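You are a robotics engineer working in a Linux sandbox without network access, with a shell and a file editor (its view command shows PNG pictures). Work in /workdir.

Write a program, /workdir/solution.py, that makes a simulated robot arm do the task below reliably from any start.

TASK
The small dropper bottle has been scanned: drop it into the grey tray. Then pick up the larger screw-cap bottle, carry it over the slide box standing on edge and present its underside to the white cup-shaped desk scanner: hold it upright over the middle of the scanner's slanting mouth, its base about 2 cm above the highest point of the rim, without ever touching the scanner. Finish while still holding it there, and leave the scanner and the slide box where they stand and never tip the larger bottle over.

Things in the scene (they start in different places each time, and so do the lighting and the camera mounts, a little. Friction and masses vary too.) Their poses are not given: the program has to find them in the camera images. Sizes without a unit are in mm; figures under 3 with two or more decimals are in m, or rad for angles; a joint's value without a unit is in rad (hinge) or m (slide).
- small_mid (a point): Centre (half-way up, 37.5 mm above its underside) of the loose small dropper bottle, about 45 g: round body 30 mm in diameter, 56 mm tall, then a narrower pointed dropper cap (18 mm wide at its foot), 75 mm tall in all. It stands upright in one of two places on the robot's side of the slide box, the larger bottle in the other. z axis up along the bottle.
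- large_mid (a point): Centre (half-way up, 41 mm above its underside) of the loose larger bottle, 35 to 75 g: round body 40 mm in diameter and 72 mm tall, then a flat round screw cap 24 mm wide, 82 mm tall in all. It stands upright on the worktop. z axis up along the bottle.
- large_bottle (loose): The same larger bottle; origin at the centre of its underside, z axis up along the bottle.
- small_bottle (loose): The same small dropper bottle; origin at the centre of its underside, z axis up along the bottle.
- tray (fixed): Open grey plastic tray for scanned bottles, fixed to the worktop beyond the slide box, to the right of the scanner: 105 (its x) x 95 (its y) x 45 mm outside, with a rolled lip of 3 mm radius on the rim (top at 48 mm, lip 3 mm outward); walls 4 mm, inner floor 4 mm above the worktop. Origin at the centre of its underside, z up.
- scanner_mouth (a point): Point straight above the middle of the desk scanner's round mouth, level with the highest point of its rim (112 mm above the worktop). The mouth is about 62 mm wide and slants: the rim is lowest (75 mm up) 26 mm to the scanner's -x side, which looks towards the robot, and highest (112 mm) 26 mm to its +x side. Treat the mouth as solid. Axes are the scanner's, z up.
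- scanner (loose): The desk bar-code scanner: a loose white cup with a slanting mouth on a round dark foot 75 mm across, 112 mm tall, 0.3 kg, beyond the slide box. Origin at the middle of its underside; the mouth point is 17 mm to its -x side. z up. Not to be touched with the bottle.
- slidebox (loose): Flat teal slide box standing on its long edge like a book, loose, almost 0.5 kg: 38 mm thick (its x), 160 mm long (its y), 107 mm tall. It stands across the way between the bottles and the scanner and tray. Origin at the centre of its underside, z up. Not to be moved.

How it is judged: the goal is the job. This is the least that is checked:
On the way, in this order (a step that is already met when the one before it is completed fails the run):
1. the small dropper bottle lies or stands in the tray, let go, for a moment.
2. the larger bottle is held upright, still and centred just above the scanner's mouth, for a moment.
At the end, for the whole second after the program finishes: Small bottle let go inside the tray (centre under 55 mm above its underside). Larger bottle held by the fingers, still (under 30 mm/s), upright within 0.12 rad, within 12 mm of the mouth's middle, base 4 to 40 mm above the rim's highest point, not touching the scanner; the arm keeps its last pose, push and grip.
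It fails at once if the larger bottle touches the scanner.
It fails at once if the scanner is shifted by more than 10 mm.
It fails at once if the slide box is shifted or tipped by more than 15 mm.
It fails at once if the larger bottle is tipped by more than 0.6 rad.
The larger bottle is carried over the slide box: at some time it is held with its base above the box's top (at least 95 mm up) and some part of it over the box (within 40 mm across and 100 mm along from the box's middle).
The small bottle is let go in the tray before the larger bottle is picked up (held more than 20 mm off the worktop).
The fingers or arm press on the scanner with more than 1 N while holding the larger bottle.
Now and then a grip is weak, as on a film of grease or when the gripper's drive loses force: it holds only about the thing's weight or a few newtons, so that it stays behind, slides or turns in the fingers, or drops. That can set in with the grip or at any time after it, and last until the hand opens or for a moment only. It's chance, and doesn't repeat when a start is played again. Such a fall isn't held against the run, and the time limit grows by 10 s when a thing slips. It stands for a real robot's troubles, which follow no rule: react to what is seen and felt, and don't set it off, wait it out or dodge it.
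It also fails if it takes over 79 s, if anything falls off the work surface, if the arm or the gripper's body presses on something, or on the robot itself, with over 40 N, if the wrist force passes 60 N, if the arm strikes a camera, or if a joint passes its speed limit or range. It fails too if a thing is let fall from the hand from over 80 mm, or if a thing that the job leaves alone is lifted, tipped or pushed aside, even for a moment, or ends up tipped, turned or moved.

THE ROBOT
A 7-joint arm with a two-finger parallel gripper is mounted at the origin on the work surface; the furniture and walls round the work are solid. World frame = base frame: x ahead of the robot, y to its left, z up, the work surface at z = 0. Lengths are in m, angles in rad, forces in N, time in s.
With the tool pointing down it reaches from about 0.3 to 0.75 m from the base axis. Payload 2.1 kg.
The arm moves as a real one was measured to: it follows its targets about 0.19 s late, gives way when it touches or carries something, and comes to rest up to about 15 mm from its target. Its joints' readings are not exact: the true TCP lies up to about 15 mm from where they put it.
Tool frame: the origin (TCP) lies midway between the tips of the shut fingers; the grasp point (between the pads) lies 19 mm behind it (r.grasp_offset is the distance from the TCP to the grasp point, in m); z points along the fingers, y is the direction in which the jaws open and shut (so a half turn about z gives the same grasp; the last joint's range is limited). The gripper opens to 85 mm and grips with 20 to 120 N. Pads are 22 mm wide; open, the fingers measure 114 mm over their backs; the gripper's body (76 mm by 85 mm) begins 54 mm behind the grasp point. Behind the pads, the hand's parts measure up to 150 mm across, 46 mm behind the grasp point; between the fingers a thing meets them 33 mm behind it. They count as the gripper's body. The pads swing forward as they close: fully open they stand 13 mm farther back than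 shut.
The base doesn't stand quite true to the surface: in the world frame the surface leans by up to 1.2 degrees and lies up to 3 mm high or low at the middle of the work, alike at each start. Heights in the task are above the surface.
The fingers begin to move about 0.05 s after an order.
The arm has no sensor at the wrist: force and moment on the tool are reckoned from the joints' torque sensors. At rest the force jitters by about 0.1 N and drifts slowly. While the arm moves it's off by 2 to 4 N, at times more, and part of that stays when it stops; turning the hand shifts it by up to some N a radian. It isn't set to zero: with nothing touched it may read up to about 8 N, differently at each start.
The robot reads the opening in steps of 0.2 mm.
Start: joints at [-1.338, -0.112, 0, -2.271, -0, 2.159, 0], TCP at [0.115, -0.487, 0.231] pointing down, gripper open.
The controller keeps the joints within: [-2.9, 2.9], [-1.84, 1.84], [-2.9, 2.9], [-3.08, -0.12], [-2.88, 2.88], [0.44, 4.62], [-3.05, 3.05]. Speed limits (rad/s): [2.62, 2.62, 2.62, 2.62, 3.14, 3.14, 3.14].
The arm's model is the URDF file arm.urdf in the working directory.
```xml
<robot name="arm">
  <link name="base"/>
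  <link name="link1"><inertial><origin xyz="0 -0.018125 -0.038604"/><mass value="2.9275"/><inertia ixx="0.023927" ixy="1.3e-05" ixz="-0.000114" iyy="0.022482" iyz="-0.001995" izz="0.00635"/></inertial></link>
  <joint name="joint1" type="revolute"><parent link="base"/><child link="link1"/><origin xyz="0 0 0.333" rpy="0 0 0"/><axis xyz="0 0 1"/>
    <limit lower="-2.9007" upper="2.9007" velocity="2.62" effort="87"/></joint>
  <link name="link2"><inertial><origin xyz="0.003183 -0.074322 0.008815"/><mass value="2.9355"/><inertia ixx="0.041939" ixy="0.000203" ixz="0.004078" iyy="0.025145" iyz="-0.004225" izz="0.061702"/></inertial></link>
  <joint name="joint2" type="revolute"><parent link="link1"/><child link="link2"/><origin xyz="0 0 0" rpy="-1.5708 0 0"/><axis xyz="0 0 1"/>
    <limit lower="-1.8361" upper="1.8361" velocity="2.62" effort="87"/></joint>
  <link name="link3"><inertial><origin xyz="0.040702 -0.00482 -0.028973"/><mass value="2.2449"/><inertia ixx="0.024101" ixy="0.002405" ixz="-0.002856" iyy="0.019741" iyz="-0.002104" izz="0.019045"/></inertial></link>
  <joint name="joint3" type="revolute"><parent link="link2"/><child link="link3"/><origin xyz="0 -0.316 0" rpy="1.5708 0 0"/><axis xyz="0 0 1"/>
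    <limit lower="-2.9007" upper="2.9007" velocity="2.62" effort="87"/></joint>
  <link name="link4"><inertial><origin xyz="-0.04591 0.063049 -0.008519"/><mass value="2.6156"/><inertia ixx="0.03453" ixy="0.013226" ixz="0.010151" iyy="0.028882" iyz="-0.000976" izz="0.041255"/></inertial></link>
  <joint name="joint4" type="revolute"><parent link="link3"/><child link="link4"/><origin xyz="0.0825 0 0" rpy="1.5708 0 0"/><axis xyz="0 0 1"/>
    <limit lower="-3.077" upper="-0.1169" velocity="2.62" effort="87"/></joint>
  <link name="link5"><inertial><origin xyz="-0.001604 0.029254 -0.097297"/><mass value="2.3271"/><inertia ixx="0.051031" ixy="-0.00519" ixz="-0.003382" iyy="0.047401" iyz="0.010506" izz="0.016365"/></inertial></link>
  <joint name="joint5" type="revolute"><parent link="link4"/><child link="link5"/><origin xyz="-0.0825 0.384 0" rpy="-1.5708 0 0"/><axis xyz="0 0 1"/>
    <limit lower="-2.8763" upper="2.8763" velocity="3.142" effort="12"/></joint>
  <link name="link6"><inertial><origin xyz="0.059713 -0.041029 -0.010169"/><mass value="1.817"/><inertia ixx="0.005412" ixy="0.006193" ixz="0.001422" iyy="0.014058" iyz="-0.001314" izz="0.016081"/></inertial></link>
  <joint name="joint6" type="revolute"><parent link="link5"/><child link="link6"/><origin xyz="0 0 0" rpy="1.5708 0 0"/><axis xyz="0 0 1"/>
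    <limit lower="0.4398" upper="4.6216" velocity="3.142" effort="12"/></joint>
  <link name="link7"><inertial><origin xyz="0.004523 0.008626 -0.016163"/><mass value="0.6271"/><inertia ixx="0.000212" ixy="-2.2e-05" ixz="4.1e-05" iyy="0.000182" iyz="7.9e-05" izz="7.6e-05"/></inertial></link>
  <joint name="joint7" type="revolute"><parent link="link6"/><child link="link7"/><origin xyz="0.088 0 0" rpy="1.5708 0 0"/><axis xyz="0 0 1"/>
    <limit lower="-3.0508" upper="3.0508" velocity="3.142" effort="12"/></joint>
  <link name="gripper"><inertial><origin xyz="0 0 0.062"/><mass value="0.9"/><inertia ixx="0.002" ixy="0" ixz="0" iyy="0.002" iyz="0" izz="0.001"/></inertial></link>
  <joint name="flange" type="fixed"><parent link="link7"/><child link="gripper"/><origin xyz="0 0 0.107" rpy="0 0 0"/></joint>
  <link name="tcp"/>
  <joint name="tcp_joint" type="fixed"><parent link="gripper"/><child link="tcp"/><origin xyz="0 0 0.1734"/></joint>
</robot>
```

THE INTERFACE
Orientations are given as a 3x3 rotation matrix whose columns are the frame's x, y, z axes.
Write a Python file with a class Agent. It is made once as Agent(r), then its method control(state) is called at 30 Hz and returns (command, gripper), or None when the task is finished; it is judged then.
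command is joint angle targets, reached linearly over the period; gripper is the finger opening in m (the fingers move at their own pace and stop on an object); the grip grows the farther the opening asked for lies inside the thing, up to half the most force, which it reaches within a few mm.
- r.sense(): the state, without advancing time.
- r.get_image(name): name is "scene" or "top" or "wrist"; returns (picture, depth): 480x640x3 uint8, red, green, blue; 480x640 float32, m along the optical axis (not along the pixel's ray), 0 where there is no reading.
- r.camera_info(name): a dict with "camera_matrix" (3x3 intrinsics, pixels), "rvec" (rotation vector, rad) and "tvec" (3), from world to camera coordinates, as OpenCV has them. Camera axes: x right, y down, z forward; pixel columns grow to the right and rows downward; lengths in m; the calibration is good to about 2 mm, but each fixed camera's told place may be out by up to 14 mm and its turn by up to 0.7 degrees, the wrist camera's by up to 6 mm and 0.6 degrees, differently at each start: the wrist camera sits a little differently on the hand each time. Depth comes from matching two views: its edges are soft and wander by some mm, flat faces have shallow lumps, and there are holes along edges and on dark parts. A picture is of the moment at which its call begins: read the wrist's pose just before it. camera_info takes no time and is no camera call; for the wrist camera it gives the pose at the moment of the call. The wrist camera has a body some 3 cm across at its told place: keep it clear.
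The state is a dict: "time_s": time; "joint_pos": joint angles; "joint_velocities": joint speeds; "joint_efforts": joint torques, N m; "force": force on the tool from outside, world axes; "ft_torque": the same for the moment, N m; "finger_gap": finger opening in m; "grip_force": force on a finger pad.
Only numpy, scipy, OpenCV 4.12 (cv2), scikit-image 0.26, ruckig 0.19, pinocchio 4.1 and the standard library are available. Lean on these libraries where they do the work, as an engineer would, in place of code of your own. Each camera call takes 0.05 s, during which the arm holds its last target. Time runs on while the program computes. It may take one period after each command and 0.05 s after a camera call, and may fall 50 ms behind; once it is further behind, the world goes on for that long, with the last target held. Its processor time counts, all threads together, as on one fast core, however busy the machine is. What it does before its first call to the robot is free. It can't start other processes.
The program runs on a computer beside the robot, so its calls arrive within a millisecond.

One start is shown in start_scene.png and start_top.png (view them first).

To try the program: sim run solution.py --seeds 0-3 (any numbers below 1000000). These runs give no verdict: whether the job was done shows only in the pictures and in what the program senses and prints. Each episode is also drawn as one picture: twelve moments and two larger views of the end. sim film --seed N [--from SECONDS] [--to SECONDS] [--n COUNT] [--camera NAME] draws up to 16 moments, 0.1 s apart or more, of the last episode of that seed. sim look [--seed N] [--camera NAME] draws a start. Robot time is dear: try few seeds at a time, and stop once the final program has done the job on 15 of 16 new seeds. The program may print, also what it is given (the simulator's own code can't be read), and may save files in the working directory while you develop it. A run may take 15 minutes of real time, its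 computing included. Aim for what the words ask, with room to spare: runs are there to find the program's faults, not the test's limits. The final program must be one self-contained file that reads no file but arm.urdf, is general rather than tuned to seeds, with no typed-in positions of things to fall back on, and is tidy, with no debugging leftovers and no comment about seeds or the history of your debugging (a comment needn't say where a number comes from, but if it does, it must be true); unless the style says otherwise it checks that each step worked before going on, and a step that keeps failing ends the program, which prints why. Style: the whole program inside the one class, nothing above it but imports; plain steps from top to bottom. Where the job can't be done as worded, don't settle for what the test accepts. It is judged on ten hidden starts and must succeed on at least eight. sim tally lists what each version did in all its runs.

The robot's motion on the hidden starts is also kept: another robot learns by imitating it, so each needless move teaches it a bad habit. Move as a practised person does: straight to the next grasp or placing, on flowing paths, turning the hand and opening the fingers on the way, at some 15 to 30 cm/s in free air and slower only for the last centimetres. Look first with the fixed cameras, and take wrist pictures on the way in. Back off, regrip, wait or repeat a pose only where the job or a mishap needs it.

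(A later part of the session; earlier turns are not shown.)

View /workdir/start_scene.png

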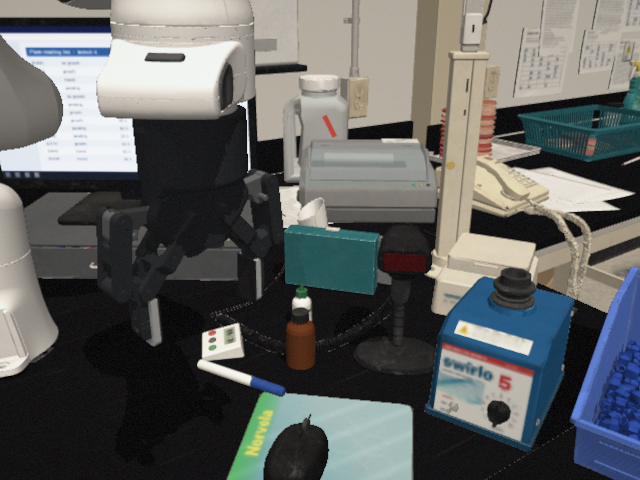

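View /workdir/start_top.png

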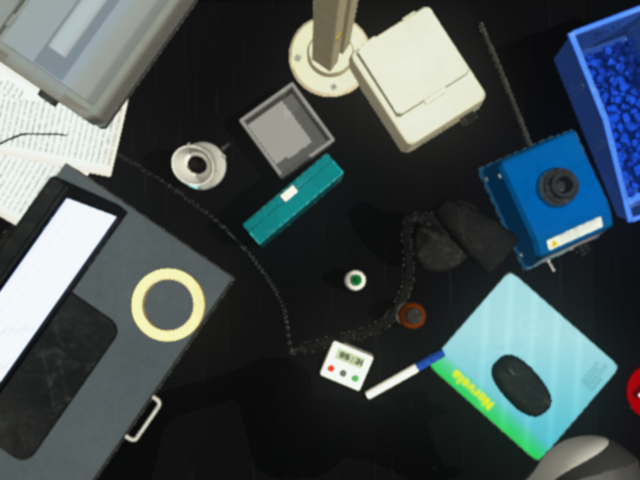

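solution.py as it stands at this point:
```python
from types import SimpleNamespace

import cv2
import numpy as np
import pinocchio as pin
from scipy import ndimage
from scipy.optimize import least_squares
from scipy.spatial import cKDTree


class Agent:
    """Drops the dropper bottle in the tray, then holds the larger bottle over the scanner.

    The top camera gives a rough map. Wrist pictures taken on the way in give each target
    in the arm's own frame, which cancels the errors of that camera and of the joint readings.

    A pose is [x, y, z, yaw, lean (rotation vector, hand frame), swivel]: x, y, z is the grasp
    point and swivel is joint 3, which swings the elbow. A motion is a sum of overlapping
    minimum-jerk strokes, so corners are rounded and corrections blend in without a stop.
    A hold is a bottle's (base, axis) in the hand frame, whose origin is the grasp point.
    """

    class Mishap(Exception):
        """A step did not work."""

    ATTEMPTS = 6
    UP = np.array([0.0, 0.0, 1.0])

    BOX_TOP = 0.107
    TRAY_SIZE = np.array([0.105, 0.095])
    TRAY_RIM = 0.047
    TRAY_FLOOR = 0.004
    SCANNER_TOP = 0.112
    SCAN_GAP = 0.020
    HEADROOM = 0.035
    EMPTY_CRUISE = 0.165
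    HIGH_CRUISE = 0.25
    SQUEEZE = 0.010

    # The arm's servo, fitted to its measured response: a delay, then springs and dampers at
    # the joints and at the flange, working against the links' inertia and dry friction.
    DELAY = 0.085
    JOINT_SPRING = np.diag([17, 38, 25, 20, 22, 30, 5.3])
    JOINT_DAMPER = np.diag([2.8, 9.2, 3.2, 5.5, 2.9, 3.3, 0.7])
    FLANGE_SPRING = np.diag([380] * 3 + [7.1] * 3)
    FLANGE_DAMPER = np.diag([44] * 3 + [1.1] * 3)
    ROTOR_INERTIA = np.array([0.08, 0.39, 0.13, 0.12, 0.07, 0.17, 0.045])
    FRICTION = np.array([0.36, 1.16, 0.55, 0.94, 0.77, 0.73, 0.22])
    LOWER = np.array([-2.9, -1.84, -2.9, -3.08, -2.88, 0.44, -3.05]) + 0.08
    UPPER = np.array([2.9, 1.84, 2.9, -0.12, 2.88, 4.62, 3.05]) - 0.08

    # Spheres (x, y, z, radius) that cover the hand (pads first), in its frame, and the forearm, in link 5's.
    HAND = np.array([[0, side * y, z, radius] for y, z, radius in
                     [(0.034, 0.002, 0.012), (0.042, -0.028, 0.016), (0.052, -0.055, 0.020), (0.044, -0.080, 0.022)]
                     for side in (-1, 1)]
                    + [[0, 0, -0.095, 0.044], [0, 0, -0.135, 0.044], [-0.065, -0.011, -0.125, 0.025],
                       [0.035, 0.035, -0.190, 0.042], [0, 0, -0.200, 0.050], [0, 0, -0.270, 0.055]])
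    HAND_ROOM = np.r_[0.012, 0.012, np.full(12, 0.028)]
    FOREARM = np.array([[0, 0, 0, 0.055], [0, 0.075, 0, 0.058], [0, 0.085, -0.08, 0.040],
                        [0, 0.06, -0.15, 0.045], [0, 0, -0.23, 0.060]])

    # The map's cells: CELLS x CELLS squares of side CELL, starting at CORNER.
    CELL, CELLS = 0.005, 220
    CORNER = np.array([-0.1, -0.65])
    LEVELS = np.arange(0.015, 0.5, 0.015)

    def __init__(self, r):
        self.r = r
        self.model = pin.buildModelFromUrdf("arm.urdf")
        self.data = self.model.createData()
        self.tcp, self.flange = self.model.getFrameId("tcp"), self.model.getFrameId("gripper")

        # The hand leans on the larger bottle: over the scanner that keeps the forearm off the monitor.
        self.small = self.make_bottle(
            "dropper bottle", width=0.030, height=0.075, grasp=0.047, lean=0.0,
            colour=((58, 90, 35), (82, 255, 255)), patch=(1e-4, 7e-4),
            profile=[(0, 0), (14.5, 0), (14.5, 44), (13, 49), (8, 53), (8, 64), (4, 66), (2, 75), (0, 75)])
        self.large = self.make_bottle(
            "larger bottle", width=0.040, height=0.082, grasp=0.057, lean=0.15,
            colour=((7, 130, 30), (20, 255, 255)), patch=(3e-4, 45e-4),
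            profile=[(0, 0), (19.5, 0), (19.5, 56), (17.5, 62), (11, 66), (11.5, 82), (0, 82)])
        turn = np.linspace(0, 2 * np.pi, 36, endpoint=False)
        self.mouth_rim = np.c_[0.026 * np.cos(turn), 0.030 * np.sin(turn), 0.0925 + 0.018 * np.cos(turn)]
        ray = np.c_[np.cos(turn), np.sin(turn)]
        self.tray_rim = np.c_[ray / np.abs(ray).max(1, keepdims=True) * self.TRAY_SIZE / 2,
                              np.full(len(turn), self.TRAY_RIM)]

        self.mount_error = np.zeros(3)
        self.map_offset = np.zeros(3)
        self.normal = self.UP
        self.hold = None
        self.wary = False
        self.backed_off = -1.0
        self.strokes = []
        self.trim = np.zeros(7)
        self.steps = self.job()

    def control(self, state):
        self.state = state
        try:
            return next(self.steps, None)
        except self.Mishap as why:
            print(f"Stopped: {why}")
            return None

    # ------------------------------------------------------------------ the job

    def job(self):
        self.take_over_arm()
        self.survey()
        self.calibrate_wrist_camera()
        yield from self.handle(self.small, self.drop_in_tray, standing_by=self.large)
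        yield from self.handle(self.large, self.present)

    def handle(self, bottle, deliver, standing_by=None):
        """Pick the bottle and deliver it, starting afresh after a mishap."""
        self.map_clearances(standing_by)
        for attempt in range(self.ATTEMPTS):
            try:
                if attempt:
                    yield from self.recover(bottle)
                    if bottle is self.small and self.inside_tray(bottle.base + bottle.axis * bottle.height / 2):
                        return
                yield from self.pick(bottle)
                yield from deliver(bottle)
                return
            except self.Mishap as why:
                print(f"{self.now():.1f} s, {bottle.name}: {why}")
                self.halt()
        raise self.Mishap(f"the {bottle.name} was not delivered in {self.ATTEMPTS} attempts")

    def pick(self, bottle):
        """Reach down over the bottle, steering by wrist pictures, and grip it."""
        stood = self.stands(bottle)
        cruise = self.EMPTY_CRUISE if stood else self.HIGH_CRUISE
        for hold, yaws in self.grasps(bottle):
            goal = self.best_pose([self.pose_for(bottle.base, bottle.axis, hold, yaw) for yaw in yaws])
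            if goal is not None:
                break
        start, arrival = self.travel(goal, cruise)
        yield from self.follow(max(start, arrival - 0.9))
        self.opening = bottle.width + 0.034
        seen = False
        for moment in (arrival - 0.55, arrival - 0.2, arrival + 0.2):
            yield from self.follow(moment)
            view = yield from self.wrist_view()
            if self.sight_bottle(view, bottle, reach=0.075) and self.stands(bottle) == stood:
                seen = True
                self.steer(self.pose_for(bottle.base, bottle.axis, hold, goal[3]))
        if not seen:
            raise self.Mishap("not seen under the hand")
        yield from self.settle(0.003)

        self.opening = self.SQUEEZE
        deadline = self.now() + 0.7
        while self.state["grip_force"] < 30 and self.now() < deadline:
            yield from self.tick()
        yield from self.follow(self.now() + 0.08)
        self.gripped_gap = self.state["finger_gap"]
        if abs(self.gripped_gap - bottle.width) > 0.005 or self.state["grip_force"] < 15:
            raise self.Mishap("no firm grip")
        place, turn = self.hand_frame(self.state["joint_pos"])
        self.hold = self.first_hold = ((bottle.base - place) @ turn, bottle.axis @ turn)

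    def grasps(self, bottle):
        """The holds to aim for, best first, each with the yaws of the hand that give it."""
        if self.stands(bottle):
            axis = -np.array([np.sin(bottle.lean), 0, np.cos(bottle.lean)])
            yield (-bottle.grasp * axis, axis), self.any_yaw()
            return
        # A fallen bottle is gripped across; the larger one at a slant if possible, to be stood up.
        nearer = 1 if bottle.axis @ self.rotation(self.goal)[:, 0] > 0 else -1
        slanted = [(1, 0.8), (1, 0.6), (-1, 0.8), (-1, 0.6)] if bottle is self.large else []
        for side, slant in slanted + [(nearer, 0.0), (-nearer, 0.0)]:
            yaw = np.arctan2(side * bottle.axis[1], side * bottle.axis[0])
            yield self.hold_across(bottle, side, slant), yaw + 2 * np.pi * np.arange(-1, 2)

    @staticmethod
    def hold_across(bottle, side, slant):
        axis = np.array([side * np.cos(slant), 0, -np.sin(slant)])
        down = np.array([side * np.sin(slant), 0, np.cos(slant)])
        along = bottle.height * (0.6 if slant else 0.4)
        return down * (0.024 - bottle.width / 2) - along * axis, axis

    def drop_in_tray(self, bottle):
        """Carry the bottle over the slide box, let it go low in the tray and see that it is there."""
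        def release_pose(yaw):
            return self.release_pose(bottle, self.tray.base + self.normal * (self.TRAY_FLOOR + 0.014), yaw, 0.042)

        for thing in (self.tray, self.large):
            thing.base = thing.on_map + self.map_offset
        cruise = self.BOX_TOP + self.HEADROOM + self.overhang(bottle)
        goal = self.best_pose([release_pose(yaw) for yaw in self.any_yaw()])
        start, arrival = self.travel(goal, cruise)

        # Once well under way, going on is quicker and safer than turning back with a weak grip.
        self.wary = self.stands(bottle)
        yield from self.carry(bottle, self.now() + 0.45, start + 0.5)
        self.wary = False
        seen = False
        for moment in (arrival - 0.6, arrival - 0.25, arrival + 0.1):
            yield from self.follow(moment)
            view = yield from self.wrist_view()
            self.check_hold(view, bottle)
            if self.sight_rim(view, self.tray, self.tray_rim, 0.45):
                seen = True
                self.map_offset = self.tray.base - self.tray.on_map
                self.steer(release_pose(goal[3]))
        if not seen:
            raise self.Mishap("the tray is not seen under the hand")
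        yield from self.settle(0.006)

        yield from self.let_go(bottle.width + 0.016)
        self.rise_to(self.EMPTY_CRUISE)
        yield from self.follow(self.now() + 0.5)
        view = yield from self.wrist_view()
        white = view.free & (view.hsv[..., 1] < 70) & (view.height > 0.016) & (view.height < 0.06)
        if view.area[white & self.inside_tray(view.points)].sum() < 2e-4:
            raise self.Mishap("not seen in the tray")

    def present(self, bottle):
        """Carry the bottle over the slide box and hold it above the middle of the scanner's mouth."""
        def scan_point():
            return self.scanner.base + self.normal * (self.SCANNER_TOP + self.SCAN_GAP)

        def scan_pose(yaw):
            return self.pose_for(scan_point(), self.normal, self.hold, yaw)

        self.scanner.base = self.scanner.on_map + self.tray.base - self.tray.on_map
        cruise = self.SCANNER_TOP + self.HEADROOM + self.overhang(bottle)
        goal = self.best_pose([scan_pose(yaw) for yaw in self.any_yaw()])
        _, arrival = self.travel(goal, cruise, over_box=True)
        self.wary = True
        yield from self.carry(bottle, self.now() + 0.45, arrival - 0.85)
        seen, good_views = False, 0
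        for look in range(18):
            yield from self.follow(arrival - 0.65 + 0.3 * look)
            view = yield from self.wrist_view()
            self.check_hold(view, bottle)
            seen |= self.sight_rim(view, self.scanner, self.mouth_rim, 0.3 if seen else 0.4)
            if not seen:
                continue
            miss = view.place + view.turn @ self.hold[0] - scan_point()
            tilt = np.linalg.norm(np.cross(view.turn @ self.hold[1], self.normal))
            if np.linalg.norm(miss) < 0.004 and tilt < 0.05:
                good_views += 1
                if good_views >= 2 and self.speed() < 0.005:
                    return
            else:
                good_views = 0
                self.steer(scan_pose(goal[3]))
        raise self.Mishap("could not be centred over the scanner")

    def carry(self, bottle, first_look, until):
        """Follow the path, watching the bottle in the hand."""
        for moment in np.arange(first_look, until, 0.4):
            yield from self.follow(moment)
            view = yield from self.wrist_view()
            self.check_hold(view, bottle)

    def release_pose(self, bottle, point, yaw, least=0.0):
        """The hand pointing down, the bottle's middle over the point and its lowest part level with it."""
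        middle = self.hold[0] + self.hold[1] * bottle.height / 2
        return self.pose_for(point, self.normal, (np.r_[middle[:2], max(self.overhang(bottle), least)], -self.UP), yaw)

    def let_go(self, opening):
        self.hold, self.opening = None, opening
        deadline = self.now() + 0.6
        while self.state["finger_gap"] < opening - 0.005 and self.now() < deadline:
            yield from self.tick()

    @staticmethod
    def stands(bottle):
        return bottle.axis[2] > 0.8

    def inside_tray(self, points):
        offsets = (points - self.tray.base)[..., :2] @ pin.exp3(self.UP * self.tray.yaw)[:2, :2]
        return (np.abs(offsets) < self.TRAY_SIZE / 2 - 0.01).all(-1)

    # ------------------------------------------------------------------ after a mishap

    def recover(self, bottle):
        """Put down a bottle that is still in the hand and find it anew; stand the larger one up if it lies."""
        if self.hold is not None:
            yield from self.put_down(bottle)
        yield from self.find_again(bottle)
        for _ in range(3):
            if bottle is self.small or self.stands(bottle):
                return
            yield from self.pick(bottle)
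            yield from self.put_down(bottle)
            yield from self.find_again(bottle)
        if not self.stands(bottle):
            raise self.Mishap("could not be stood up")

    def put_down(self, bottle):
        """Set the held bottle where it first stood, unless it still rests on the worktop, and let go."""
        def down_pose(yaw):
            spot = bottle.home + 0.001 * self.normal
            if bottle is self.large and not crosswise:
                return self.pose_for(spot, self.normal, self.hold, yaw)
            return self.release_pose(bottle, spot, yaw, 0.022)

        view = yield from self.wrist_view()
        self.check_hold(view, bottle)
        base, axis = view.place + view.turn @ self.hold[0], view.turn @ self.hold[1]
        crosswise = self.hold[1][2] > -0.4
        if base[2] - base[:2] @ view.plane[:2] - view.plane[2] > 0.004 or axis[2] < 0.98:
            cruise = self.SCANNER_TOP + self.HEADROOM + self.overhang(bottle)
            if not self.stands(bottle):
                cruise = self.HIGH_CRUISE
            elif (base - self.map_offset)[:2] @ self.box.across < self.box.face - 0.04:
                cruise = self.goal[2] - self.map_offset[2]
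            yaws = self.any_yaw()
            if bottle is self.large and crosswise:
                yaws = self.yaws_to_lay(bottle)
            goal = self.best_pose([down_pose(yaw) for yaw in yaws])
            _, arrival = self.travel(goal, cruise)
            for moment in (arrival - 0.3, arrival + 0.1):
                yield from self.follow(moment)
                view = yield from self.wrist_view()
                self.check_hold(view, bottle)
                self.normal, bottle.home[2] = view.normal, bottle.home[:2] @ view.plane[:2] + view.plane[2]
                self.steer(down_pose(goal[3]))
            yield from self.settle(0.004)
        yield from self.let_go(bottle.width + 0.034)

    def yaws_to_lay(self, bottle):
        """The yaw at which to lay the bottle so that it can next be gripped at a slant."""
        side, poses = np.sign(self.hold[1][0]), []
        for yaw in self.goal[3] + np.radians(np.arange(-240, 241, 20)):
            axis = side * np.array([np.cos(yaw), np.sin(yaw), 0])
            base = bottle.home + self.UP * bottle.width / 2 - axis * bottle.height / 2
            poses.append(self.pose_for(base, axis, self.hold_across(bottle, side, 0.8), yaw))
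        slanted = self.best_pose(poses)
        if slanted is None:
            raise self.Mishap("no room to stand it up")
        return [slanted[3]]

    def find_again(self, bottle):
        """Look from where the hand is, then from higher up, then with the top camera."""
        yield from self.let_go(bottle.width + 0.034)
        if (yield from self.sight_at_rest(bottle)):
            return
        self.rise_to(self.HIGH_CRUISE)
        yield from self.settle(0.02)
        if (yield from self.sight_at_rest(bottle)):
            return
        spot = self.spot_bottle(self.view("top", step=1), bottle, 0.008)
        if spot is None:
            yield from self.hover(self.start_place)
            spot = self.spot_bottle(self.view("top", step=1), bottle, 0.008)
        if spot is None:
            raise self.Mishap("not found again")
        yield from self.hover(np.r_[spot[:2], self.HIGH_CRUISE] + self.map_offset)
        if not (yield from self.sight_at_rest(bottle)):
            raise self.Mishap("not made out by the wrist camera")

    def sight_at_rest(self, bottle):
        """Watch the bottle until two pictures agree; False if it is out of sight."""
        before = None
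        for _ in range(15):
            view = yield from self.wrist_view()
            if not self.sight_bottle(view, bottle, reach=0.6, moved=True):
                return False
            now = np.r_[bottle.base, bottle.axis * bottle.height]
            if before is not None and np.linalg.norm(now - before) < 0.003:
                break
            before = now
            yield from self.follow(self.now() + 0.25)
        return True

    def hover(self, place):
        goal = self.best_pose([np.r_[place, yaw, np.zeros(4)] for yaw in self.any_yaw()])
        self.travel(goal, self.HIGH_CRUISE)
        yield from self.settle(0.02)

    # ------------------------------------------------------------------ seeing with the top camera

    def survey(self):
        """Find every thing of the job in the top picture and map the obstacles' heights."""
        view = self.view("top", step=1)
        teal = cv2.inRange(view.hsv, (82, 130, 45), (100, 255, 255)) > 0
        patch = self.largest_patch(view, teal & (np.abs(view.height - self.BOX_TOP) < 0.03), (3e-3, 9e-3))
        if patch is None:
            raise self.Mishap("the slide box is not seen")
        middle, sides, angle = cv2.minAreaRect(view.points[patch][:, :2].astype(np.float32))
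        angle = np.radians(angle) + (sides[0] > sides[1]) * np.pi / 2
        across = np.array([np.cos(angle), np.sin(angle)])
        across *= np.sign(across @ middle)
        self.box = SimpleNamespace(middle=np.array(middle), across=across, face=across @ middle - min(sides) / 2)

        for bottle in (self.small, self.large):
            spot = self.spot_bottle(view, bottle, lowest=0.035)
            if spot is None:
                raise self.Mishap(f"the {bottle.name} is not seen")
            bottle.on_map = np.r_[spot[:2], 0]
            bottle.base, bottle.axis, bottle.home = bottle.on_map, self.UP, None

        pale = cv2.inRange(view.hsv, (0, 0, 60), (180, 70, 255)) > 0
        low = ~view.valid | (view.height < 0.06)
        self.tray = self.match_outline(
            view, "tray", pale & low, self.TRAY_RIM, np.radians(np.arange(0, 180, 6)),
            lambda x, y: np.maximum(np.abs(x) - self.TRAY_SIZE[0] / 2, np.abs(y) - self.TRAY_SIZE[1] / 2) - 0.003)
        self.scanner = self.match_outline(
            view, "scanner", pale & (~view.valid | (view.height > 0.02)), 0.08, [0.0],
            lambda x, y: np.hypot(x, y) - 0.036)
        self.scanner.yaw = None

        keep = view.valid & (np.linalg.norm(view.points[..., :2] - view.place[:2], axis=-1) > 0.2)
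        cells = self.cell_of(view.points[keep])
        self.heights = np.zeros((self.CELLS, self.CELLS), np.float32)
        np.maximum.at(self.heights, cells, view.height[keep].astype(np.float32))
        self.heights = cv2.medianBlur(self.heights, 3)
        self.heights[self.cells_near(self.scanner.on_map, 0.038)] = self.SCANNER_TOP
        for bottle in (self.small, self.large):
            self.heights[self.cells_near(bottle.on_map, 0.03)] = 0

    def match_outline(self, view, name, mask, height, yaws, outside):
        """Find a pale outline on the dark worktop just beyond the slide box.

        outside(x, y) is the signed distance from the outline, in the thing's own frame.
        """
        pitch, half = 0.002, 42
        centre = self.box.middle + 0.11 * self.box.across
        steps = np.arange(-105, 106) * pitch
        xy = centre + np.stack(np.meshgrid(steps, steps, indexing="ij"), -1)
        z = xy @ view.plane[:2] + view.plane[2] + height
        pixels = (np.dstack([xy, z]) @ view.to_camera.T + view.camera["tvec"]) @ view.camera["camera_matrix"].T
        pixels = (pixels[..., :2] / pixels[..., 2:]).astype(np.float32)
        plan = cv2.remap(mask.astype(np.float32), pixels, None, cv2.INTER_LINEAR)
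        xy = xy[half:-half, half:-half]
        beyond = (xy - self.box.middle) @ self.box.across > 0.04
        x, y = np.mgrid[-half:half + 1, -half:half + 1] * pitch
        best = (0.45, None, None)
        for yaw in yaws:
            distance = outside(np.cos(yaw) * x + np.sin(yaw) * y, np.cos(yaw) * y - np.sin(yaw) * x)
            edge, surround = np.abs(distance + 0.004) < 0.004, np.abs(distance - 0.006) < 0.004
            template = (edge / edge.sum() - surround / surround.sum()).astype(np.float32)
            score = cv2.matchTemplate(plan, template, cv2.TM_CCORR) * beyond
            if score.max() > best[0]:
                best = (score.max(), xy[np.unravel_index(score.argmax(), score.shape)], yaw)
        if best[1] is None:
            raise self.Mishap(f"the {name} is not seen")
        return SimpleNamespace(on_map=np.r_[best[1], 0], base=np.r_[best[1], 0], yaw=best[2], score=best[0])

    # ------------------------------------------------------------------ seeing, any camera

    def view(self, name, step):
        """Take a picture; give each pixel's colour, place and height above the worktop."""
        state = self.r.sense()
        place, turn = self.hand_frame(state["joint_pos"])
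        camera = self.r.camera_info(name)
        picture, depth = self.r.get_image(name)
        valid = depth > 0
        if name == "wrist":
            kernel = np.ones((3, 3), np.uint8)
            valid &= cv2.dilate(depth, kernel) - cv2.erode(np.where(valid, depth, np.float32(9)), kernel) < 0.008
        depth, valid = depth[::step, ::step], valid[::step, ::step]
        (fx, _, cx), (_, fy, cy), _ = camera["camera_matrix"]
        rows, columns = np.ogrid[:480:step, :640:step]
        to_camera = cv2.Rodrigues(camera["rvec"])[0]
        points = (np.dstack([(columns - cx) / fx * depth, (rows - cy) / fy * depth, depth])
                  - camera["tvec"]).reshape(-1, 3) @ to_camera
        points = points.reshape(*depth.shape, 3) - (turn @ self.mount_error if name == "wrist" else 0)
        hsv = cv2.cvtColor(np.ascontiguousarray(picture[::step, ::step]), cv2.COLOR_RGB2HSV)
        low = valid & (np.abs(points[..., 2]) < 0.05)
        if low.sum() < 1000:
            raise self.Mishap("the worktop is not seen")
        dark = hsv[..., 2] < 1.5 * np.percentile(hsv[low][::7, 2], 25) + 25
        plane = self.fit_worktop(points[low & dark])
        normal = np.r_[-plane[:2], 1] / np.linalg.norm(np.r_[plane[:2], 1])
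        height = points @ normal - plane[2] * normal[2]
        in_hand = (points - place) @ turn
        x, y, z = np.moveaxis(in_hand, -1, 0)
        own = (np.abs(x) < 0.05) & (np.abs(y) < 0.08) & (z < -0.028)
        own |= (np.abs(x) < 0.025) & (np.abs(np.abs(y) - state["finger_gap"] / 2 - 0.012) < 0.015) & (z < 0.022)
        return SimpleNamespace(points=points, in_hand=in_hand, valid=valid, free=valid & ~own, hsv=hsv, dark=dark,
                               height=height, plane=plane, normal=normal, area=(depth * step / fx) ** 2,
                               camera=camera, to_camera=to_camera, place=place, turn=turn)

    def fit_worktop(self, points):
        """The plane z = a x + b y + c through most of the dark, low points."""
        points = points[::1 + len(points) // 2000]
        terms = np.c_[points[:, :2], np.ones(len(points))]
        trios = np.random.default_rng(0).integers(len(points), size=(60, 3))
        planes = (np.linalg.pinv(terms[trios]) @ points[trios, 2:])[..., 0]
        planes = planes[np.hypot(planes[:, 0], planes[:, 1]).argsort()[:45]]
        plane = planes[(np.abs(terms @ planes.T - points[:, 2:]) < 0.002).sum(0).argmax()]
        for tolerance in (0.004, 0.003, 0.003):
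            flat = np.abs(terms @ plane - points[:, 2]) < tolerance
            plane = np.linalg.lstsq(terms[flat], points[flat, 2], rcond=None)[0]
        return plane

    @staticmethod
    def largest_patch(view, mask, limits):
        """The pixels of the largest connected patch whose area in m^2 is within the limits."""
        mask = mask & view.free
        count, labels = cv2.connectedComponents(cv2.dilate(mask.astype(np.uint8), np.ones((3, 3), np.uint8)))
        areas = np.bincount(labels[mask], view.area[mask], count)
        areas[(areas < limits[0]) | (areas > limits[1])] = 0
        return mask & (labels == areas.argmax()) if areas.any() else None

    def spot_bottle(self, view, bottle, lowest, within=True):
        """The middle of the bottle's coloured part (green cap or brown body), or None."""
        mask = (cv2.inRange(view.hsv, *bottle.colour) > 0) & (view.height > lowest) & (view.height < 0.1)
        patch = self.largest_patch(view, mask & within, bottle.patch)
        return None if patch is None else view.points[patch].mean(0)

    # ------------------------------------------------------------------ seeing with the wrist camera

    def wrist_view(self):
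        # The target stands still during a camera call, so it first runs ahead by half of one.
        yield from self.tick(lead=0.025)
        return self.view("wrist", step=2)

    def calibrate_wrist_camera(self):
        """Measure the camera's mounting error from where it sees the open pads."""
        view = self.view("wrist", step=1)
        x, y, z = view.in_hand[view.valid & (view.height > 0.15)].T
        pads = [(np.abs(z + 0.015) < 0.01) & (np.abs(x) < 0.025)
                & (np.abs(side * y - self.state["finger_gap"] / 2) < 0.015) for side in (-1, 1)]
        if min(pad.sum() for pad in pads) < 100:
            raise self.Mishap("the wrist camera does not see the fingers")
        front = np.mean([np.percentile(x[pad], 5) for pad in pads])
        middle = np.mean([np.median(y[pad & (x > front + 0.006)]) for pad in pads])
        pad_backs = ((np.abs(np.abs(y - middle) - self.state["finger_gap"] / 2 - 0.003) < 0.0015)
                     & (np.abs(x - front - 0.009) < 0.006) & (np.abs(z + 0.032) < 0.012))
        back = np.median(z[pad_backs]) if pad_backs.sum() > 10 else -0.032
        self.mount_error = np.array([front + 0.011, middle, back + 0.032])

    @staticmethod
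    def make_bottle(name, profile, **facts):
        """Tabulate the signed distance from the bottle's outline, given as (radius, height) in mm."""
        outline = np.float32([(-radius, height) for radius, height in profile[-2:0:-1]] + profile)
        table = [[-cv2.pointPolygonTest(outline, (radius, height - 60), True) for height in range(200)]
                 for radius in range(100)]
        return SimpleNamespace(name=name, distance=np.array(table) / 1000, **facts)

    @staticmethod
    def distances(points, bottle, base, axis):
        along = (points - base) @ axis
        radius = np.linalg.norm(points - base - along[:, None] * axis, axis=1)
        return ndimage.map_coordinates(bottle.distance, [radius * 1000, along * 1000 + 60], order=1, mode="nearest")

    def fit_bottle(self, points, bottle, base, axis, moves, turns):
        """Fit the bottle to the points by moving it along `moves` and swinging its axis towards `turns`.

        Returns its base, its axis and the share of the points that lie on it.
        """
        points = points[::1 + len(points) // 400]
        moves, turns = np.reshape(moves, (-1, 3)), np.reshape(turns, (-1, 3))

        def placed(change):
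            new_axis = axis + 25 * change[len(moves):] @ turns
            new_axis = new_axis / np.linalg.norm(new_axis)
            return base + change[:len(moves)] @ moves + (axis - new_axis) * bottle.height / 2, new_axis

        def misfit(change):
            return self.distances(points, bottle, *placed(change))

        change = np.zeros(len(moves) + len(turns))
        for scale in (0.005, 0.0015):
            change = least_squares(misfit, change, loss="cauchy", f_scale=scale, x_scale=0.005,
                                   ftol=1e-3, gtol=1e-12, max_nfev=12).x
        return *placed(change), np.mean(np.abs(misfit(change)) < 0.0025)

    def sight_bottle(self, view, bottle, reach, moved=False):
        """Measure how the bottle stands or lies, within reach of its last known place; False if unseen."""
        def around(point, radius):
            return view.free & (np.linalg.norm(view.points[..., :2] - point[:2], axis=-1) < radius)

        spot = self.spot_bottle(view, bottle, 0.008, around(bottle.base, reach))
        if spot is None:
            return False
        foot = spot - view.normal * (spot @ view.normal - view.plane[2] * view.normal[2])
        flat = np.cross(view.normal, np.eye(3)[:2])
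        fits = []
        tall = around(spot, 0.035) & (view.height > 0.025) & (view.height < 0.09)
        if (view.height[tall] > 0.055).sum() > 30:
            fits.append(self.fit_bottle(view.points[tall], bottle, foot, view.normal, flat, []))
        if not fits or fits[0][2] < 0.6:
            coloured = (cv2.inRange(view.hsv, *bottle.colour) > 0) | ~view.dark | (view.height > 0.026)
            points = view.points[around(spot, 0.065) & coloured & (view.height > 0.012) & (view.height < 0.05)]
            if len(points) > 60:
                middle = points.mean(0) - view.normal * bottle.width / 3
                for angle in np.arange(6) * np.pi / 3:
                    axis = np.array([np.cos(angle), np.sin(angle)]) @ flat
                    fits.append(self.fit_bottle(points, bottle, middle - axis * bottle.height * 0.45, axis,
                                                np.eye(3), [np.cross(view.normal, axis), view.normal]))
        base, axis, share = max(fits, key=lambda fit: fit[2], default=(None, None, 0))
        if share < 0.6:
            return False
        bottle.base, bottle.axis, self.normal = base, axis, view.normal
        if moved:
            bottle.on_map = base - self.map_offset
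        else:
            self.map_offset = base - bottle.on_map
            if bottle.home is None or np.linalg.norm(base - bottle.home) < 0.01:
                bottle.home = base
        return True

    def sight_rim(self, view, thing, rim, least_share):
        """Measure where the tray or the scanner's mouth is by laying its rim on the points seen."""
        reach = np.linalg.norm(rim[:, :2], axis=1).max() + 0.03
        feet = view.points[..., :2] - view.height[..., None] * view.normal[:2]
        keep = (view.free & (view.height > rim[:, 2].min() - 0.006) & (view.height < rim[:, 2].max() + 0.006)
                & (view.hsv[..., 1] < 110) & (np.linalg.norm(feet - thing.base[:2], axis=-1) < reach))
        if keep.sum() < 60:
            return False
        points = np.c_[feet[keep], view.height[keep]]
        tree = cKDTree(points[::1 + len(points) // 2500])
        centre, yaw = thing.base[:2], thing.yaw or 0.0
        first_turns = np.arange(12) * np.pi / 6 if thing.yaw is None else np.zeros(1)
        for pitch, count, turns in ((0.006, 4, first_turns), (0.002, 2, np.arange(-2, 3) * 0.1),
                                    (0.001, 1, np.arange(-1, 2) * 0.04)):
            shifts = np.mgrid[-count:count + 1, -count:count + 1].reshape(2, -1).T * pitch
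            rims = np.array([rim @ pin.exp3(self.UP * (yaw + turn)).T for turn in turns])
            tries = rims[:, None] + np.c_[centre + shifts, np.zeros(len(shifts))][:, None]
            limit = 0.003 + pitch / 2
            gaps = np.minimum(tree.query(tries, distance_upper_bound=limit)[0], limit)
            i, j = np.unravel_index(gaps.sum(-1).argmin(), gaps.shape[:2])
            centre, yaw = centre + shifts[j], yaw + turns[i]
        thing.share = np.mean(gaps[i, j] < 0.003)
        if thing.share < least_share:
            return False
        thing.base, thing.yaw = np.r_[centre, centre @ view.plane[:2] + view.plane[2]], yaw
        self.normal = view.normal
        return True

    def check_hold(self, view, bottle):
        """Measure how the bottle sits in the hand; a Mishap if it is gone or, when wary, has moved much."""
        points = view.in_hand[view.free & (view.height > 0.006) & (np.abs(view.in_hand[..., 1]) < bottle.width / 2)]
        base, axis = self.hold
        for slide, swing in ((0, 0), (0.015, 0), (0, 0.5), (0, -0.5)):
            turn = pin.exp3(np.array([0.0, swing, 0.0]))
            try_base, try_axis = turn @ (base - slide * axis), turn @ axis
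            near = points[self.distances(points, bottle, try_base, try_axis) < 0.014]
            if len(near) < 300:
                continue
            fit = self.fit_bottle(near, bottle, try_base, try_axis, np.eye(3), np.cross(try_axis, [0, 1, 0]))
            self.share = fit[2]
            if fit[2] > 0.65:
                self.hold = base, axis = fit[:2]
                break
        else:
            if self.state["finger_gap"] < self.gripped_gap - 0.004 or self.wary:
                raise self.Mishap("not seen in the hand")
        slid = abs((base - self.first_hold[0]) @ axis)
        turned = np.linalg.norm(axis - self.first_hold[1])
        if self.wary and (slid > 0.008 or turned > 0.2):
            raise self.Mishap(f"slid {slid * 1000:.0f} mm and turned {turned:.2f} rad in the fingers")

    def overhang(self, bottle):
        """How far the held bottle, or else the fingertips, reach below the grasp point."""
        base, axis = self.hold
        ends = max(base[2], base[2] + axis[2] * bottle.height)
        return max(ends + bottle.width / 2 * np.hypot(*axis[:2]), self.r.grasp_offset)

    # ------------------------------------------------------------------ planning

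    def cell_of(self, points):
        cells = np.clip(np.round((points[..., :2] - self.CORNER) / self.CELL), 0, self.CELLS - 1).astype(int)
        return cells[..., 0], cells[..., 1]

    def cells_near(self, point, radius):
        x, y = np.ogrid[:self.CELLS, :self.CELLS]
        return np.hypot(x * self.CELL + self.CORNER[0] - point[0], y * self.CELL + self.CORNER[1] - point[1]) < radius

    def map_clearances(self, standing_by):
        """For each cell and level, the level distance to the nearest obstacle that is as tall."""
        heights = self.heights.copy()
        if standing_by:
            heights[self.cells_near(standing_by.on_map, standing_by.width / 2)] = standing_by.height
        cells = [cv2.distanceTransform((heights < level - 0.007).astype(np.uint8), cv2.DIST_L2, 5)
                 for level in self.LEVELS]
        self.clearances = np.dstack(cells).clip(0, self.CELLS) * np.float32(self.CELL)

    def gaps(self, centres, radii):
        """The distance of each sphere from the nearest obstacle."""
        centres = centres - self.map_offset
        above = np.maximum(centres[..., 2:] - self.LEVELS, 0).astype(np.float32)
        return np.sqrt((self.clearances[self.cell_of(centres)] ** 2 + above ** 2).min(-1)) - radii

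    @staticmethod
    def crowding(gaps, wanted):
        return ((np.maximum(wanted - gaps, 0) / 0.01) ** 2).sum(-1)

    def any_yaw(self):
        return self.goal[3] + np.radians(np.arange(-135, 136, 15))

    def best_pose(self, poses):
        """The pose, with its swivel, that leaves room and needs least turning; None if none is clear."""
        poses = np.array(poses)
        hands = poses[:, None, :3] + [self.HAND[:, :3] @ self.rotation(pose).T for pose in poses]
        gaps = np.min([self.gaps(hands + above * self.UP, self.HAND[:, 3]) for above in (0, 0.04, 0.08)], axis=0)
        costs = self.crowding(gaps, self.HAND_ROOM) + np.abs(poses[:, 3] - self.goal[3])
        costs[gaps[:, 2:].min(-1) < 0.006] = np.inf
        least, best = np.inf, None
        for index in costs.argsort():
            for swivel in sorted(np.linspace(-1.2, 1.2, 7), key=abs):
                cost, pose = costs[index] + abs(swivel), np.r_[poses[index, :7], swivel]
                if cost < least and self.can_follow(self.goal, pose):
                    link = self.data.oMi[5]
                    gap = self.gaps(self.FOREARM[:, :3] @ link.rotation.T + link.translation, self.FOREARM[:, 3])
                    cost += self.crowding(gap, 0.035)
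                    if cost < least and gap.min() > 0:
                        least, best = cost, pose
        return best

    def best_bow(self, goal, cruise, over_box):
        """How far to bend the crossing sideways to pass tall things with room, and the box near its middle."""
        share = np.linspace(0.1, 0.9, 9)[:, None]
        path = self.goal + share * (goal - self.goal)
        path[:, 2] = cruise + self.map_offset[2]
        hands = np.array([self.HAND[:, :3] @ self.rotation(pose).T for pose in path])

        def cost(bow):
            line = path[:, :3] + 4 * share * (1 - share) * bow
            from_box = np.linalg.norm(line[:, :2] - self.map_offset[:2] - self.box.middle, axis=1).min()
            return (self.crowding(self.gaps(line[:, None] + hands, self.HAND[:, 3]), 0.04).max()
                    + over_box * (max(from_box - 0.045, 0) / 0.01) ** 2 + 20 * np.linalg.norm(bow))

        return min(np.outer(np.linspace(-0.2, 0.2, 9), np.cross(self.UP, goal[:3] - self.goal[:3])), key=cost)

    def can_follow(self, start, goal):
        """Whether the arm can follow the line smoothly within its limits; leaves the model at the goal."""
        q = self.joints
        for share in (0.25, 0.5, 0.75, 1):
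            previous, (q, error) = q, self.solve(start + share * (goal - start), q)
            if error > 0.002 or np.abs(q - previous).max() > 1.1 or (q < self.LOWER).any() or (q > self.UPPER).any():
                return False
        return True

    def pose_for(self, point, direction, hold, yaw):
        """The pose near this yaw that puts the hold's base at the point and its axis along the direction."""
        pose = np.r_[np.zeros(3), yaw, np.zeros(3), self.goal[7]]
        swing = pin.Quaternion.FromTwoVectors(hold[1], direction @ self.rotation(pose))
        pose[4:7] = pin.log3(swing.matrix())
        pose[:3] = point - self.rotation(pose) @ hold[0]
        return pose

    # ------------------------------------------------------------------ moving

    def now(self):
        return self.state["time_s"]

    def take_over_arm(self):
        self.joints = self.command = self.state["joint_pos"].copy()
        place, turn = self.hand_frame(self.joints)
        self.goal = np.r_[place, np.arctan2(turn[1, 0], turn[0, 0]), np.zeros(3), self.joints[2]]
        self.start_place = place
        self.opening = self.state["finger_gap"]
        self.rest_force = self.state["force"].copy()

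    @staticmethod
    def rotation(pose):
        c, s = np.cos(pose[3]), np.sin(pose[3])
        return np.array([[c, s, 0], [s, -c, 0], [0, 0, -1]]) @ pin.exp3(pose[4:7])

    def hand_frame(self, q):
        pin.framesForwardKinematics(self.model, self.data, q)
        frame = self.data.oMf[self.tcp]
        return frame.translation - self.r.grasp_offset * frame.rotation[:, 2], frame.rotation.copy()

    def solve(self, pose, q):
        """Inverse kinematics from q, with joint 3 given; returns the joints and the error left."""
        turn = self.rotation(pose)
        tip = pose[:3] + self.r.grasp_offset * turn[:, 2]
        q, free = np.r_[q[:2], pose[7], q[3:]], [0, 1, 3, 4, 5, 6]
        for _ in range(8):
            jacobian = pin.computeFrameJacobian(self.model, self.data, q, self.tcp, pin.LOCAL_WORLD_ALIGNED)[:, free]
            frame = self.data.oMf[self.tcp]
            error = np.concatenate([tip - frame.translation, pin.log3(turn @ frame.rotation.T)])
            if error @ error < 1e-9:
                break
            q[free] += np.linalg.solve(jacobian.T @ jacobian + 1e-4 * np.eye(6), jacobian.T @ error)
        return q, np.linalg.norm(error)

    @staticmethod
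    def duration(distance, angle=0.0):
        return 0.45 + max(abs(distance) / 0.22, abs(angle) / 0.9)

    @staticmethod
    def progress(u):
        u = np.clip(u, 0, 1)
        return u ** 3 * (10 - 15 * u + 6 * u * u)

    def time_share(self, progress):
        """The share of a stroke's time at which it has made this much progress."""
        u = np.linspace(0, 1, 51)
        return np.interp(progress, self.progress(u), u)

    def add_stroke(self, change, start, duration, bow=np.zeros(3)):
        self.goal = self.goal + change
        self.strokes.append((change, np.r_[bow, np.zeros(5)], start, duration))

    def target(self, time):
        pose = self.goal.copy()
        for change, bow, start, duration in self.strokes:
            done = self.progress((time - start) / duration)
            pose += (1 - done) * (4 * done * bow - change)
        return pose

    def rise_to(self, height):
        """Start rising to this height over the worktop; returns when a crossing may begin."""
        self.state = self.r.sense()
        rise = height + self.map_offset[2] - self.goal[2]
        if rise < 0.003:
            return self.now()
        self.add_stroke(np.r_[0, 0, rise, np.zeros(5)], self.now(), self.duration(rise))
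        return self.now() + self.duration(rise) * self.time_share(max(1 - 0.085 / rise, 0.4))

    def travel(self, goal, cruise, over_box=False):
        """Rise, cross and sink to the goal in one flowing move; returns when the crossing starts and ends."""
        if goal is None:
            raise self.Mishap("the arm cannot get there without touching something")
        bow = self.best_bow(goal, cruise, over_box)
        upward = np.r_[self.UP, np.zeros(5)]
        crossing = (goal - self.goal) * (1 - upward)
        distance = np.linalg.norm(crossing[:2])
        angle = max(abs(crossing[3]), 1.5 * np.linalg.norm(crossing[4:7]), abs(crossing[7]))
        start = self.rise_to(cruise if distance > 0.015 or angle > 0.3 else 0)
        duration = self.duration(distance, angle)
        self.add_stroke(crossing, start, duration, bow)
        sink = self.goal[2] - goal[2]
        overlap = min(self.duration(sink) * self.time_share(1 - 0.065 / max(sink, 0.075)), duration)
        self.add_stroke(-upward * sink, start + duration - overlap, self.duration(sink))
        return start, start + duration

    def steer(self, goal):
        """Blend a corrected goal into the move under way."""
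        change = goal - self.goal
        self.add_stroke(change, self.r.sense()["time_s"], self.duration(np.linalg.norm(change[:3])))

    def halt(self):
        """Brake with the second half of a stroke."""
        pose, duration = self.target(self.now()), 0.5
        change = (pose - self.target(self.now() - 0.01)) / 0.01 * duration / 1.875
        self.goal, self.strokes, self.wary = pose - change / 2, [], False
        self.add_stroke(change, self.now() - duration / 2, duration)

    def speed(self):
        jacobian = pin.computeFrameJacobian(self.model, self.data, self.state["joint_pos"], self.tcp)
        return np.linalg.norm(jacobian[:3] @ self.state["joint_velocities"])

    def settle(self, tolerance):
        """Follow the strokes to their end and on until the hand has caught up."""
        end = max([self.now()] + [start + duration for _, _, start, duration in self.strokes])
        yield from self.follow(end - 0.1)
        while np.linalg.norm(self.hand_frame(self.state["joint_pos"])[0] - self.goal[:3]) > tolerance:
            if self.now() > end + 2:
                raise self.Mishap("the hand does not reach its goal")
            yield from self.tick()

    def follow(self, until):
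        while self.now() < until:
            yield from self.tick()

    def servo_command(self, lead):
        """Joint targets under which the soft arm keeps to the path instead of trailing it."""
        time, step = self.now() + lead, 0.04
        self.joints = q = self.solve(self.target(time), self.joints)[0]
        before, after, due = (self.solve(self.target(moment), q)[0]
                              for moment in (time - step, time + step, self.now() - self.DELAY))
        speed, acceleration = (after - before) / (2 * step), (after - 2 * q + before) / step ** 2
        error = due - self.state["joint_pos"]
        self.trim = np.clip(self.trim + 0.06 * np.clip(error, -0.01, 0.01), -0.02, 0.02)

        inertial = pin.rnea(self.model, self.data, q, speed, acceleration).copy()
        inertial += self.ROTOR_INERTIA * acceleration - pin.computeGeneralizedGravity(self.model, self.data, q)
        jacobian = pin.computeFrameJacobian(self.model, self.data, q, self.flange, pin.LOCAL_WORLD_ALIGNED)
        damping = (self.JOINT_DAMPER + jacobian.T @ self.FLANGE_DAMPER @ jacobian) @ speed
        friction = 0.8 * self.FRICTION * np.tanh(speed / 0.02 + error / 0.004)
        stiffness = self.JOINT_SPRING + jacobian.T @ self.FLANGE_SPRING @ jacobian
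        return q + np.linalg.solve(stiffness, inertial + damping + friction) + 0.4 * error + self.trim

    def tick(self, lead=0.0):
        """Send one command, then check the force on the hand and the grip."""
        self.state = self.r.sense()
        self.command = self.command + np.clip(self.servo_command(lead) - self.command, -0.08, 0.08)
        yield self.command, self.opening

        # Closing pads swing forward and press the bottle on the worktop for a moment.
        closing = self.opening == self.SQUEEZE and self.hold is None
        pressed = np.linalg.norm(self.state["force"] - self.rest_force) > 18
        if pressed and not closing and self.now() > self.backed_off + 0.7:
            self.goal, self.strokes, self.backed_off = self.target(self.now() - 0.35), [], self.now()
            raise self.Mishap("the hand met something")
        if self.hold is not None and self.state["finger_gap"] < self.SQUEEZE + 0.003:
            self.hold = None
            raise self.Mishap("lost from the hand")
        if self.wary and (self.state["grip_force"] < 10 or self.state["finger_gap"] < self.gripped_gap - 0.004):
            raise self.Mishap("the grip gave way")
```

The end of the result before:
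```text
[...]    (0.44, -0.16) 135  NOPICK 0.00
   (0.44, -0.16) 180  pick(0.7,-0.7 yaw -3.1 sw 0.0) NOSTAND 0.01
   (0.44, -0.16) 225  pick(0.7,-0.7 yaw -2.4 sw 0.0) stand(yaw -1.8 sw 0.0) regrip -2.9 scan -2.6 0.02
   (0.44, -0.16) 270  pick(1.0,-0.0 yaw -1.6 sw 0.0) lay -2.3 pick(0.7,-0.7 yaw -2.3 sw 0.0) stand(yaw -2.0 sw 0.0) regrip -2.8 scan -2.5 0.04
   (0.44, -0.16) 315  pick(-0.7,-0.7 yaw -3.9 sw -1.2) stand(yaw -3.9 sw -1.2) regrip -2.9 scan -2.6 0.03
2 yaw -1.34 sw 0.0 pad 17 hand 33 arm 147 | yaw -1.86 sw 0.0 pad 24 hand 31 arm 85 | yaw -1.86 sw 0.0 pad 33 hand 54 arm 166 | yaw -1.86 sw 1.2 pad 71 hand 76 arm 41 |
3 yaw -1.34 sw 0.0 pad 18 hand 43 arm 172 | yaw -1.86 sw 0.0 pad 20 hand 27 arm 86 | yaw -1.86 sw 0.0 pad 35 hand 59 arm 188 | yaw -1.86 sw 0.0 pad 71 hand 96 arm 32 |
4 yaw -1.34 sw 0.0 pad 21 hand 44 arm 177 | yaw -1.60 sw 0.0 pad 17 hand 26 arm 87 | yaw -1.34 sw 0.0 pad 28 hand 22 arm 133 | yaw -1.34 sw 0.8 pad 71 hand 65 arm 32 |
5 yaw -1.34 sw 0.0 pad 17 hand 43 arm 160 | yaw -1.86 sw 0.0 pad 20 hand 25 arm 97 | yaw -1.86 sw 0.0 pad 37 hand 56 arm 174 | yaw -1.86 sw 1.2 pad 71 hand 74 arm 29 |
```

```bash
cd /workdir; sed -i 's/min(-1) < 0.006\] = np.inf/min(-1) < 0.010] = np.inf/' solution.py
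cat > faults.txt <<'E'
{'063461e9':(.04,.8,.1,.0402),'0753d103':(.04,1.25,.3,.05),'0682c6ce':(.04,2.2,.07,.0399)}
E
cat solution.py wrap.py fault.py > dev.py; sim run dev.py --seeds 2-4
```

```text
seed 2: ran (16.78 s, 0.05 s of it while the program computed)
  peaks (forces smoothed over 0.04 s; joint_speed as a share of its limit): {'wrist_N': 7.68, 'joint_speed': 0.71}
  printed:
    10.6 s, larger bottle: the grip gave way
    10.8 s, larger bottle: lost from the hand
    15.1 s, larger bottle: the arm cannot get there without touching something
    15.2 s, larger bottle: the arm cannot get there without touching something
    15.2 s, larger bottle: the arm cannot get there without touching something
    15.3 s, larger bottle: the arm cannot get there without touching something
    Stopped: the larger bottle was not delivered in 6 attempts
    key 063461e9 end 15.3 mount [ 5.0998 -0.4028 -0.0373] ('base off mouth', array([-180.2083, -206.0427,  -96.839 ]), 'tilt', 1.0, 'q', array([-0.62,  0.14,  0.  , -2.85,  2.47,  2.45,  0.13]))
seed 3: ran (15.22 s, 0.05 s of it while the program computed)
  peaks (forces smoothed over 0.04 s; joint_speed as a share of its limit): {'wrist_N': 6.99, 'joint_speed': 0.38}
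  printed:
    11.4 s, larger bottle: the grip gave way
    11.9 s, larger bottle: lost from the hand
    12.7 s, larger bottle: the arm cannot get there without touching something
    13.0 s, larger bottle: the arm cannot get there without touching something
    13.4 s, larger bottle: the arm cannot get there without touching something
    13.8 s, larger bottle: the arm cannot get there without touching something
    Stopped: the larger bottle was not delivered in 6 attempts
    key 0753d103 end 13.8 mount [-0.1249 -0.0899 -4.1837] 
seed 4: ran (20.94 s, 0.06 s of it while the program computed)
  peaks (forces smoothed over 0.04 s; joint_speed as a share of its limit): {'wrist_N': 7.78, 'joint_speed': 0.5}
  printed:
    11.6 s, larger bottle: the grip gave way
    key 0682c6ce end 19.5 mount [-0.8814  0.1215  3.1604] ('base off mouth', array([-1.2369, -0.5233, 19.9026]), 'tilt', 0.008, 'q', array([-1.09,  0.46,  1.2 , -2.07, -0.39,  2.25,  1.91]))
seed 2 drawn, picture: /workdir/pics/film_22_2.png
seed 3 drawn, picture: /workdir/pics/film_22_3.png
seed 4 drawn, picture: /workdir/pics/film_22_4.png
3 run
```

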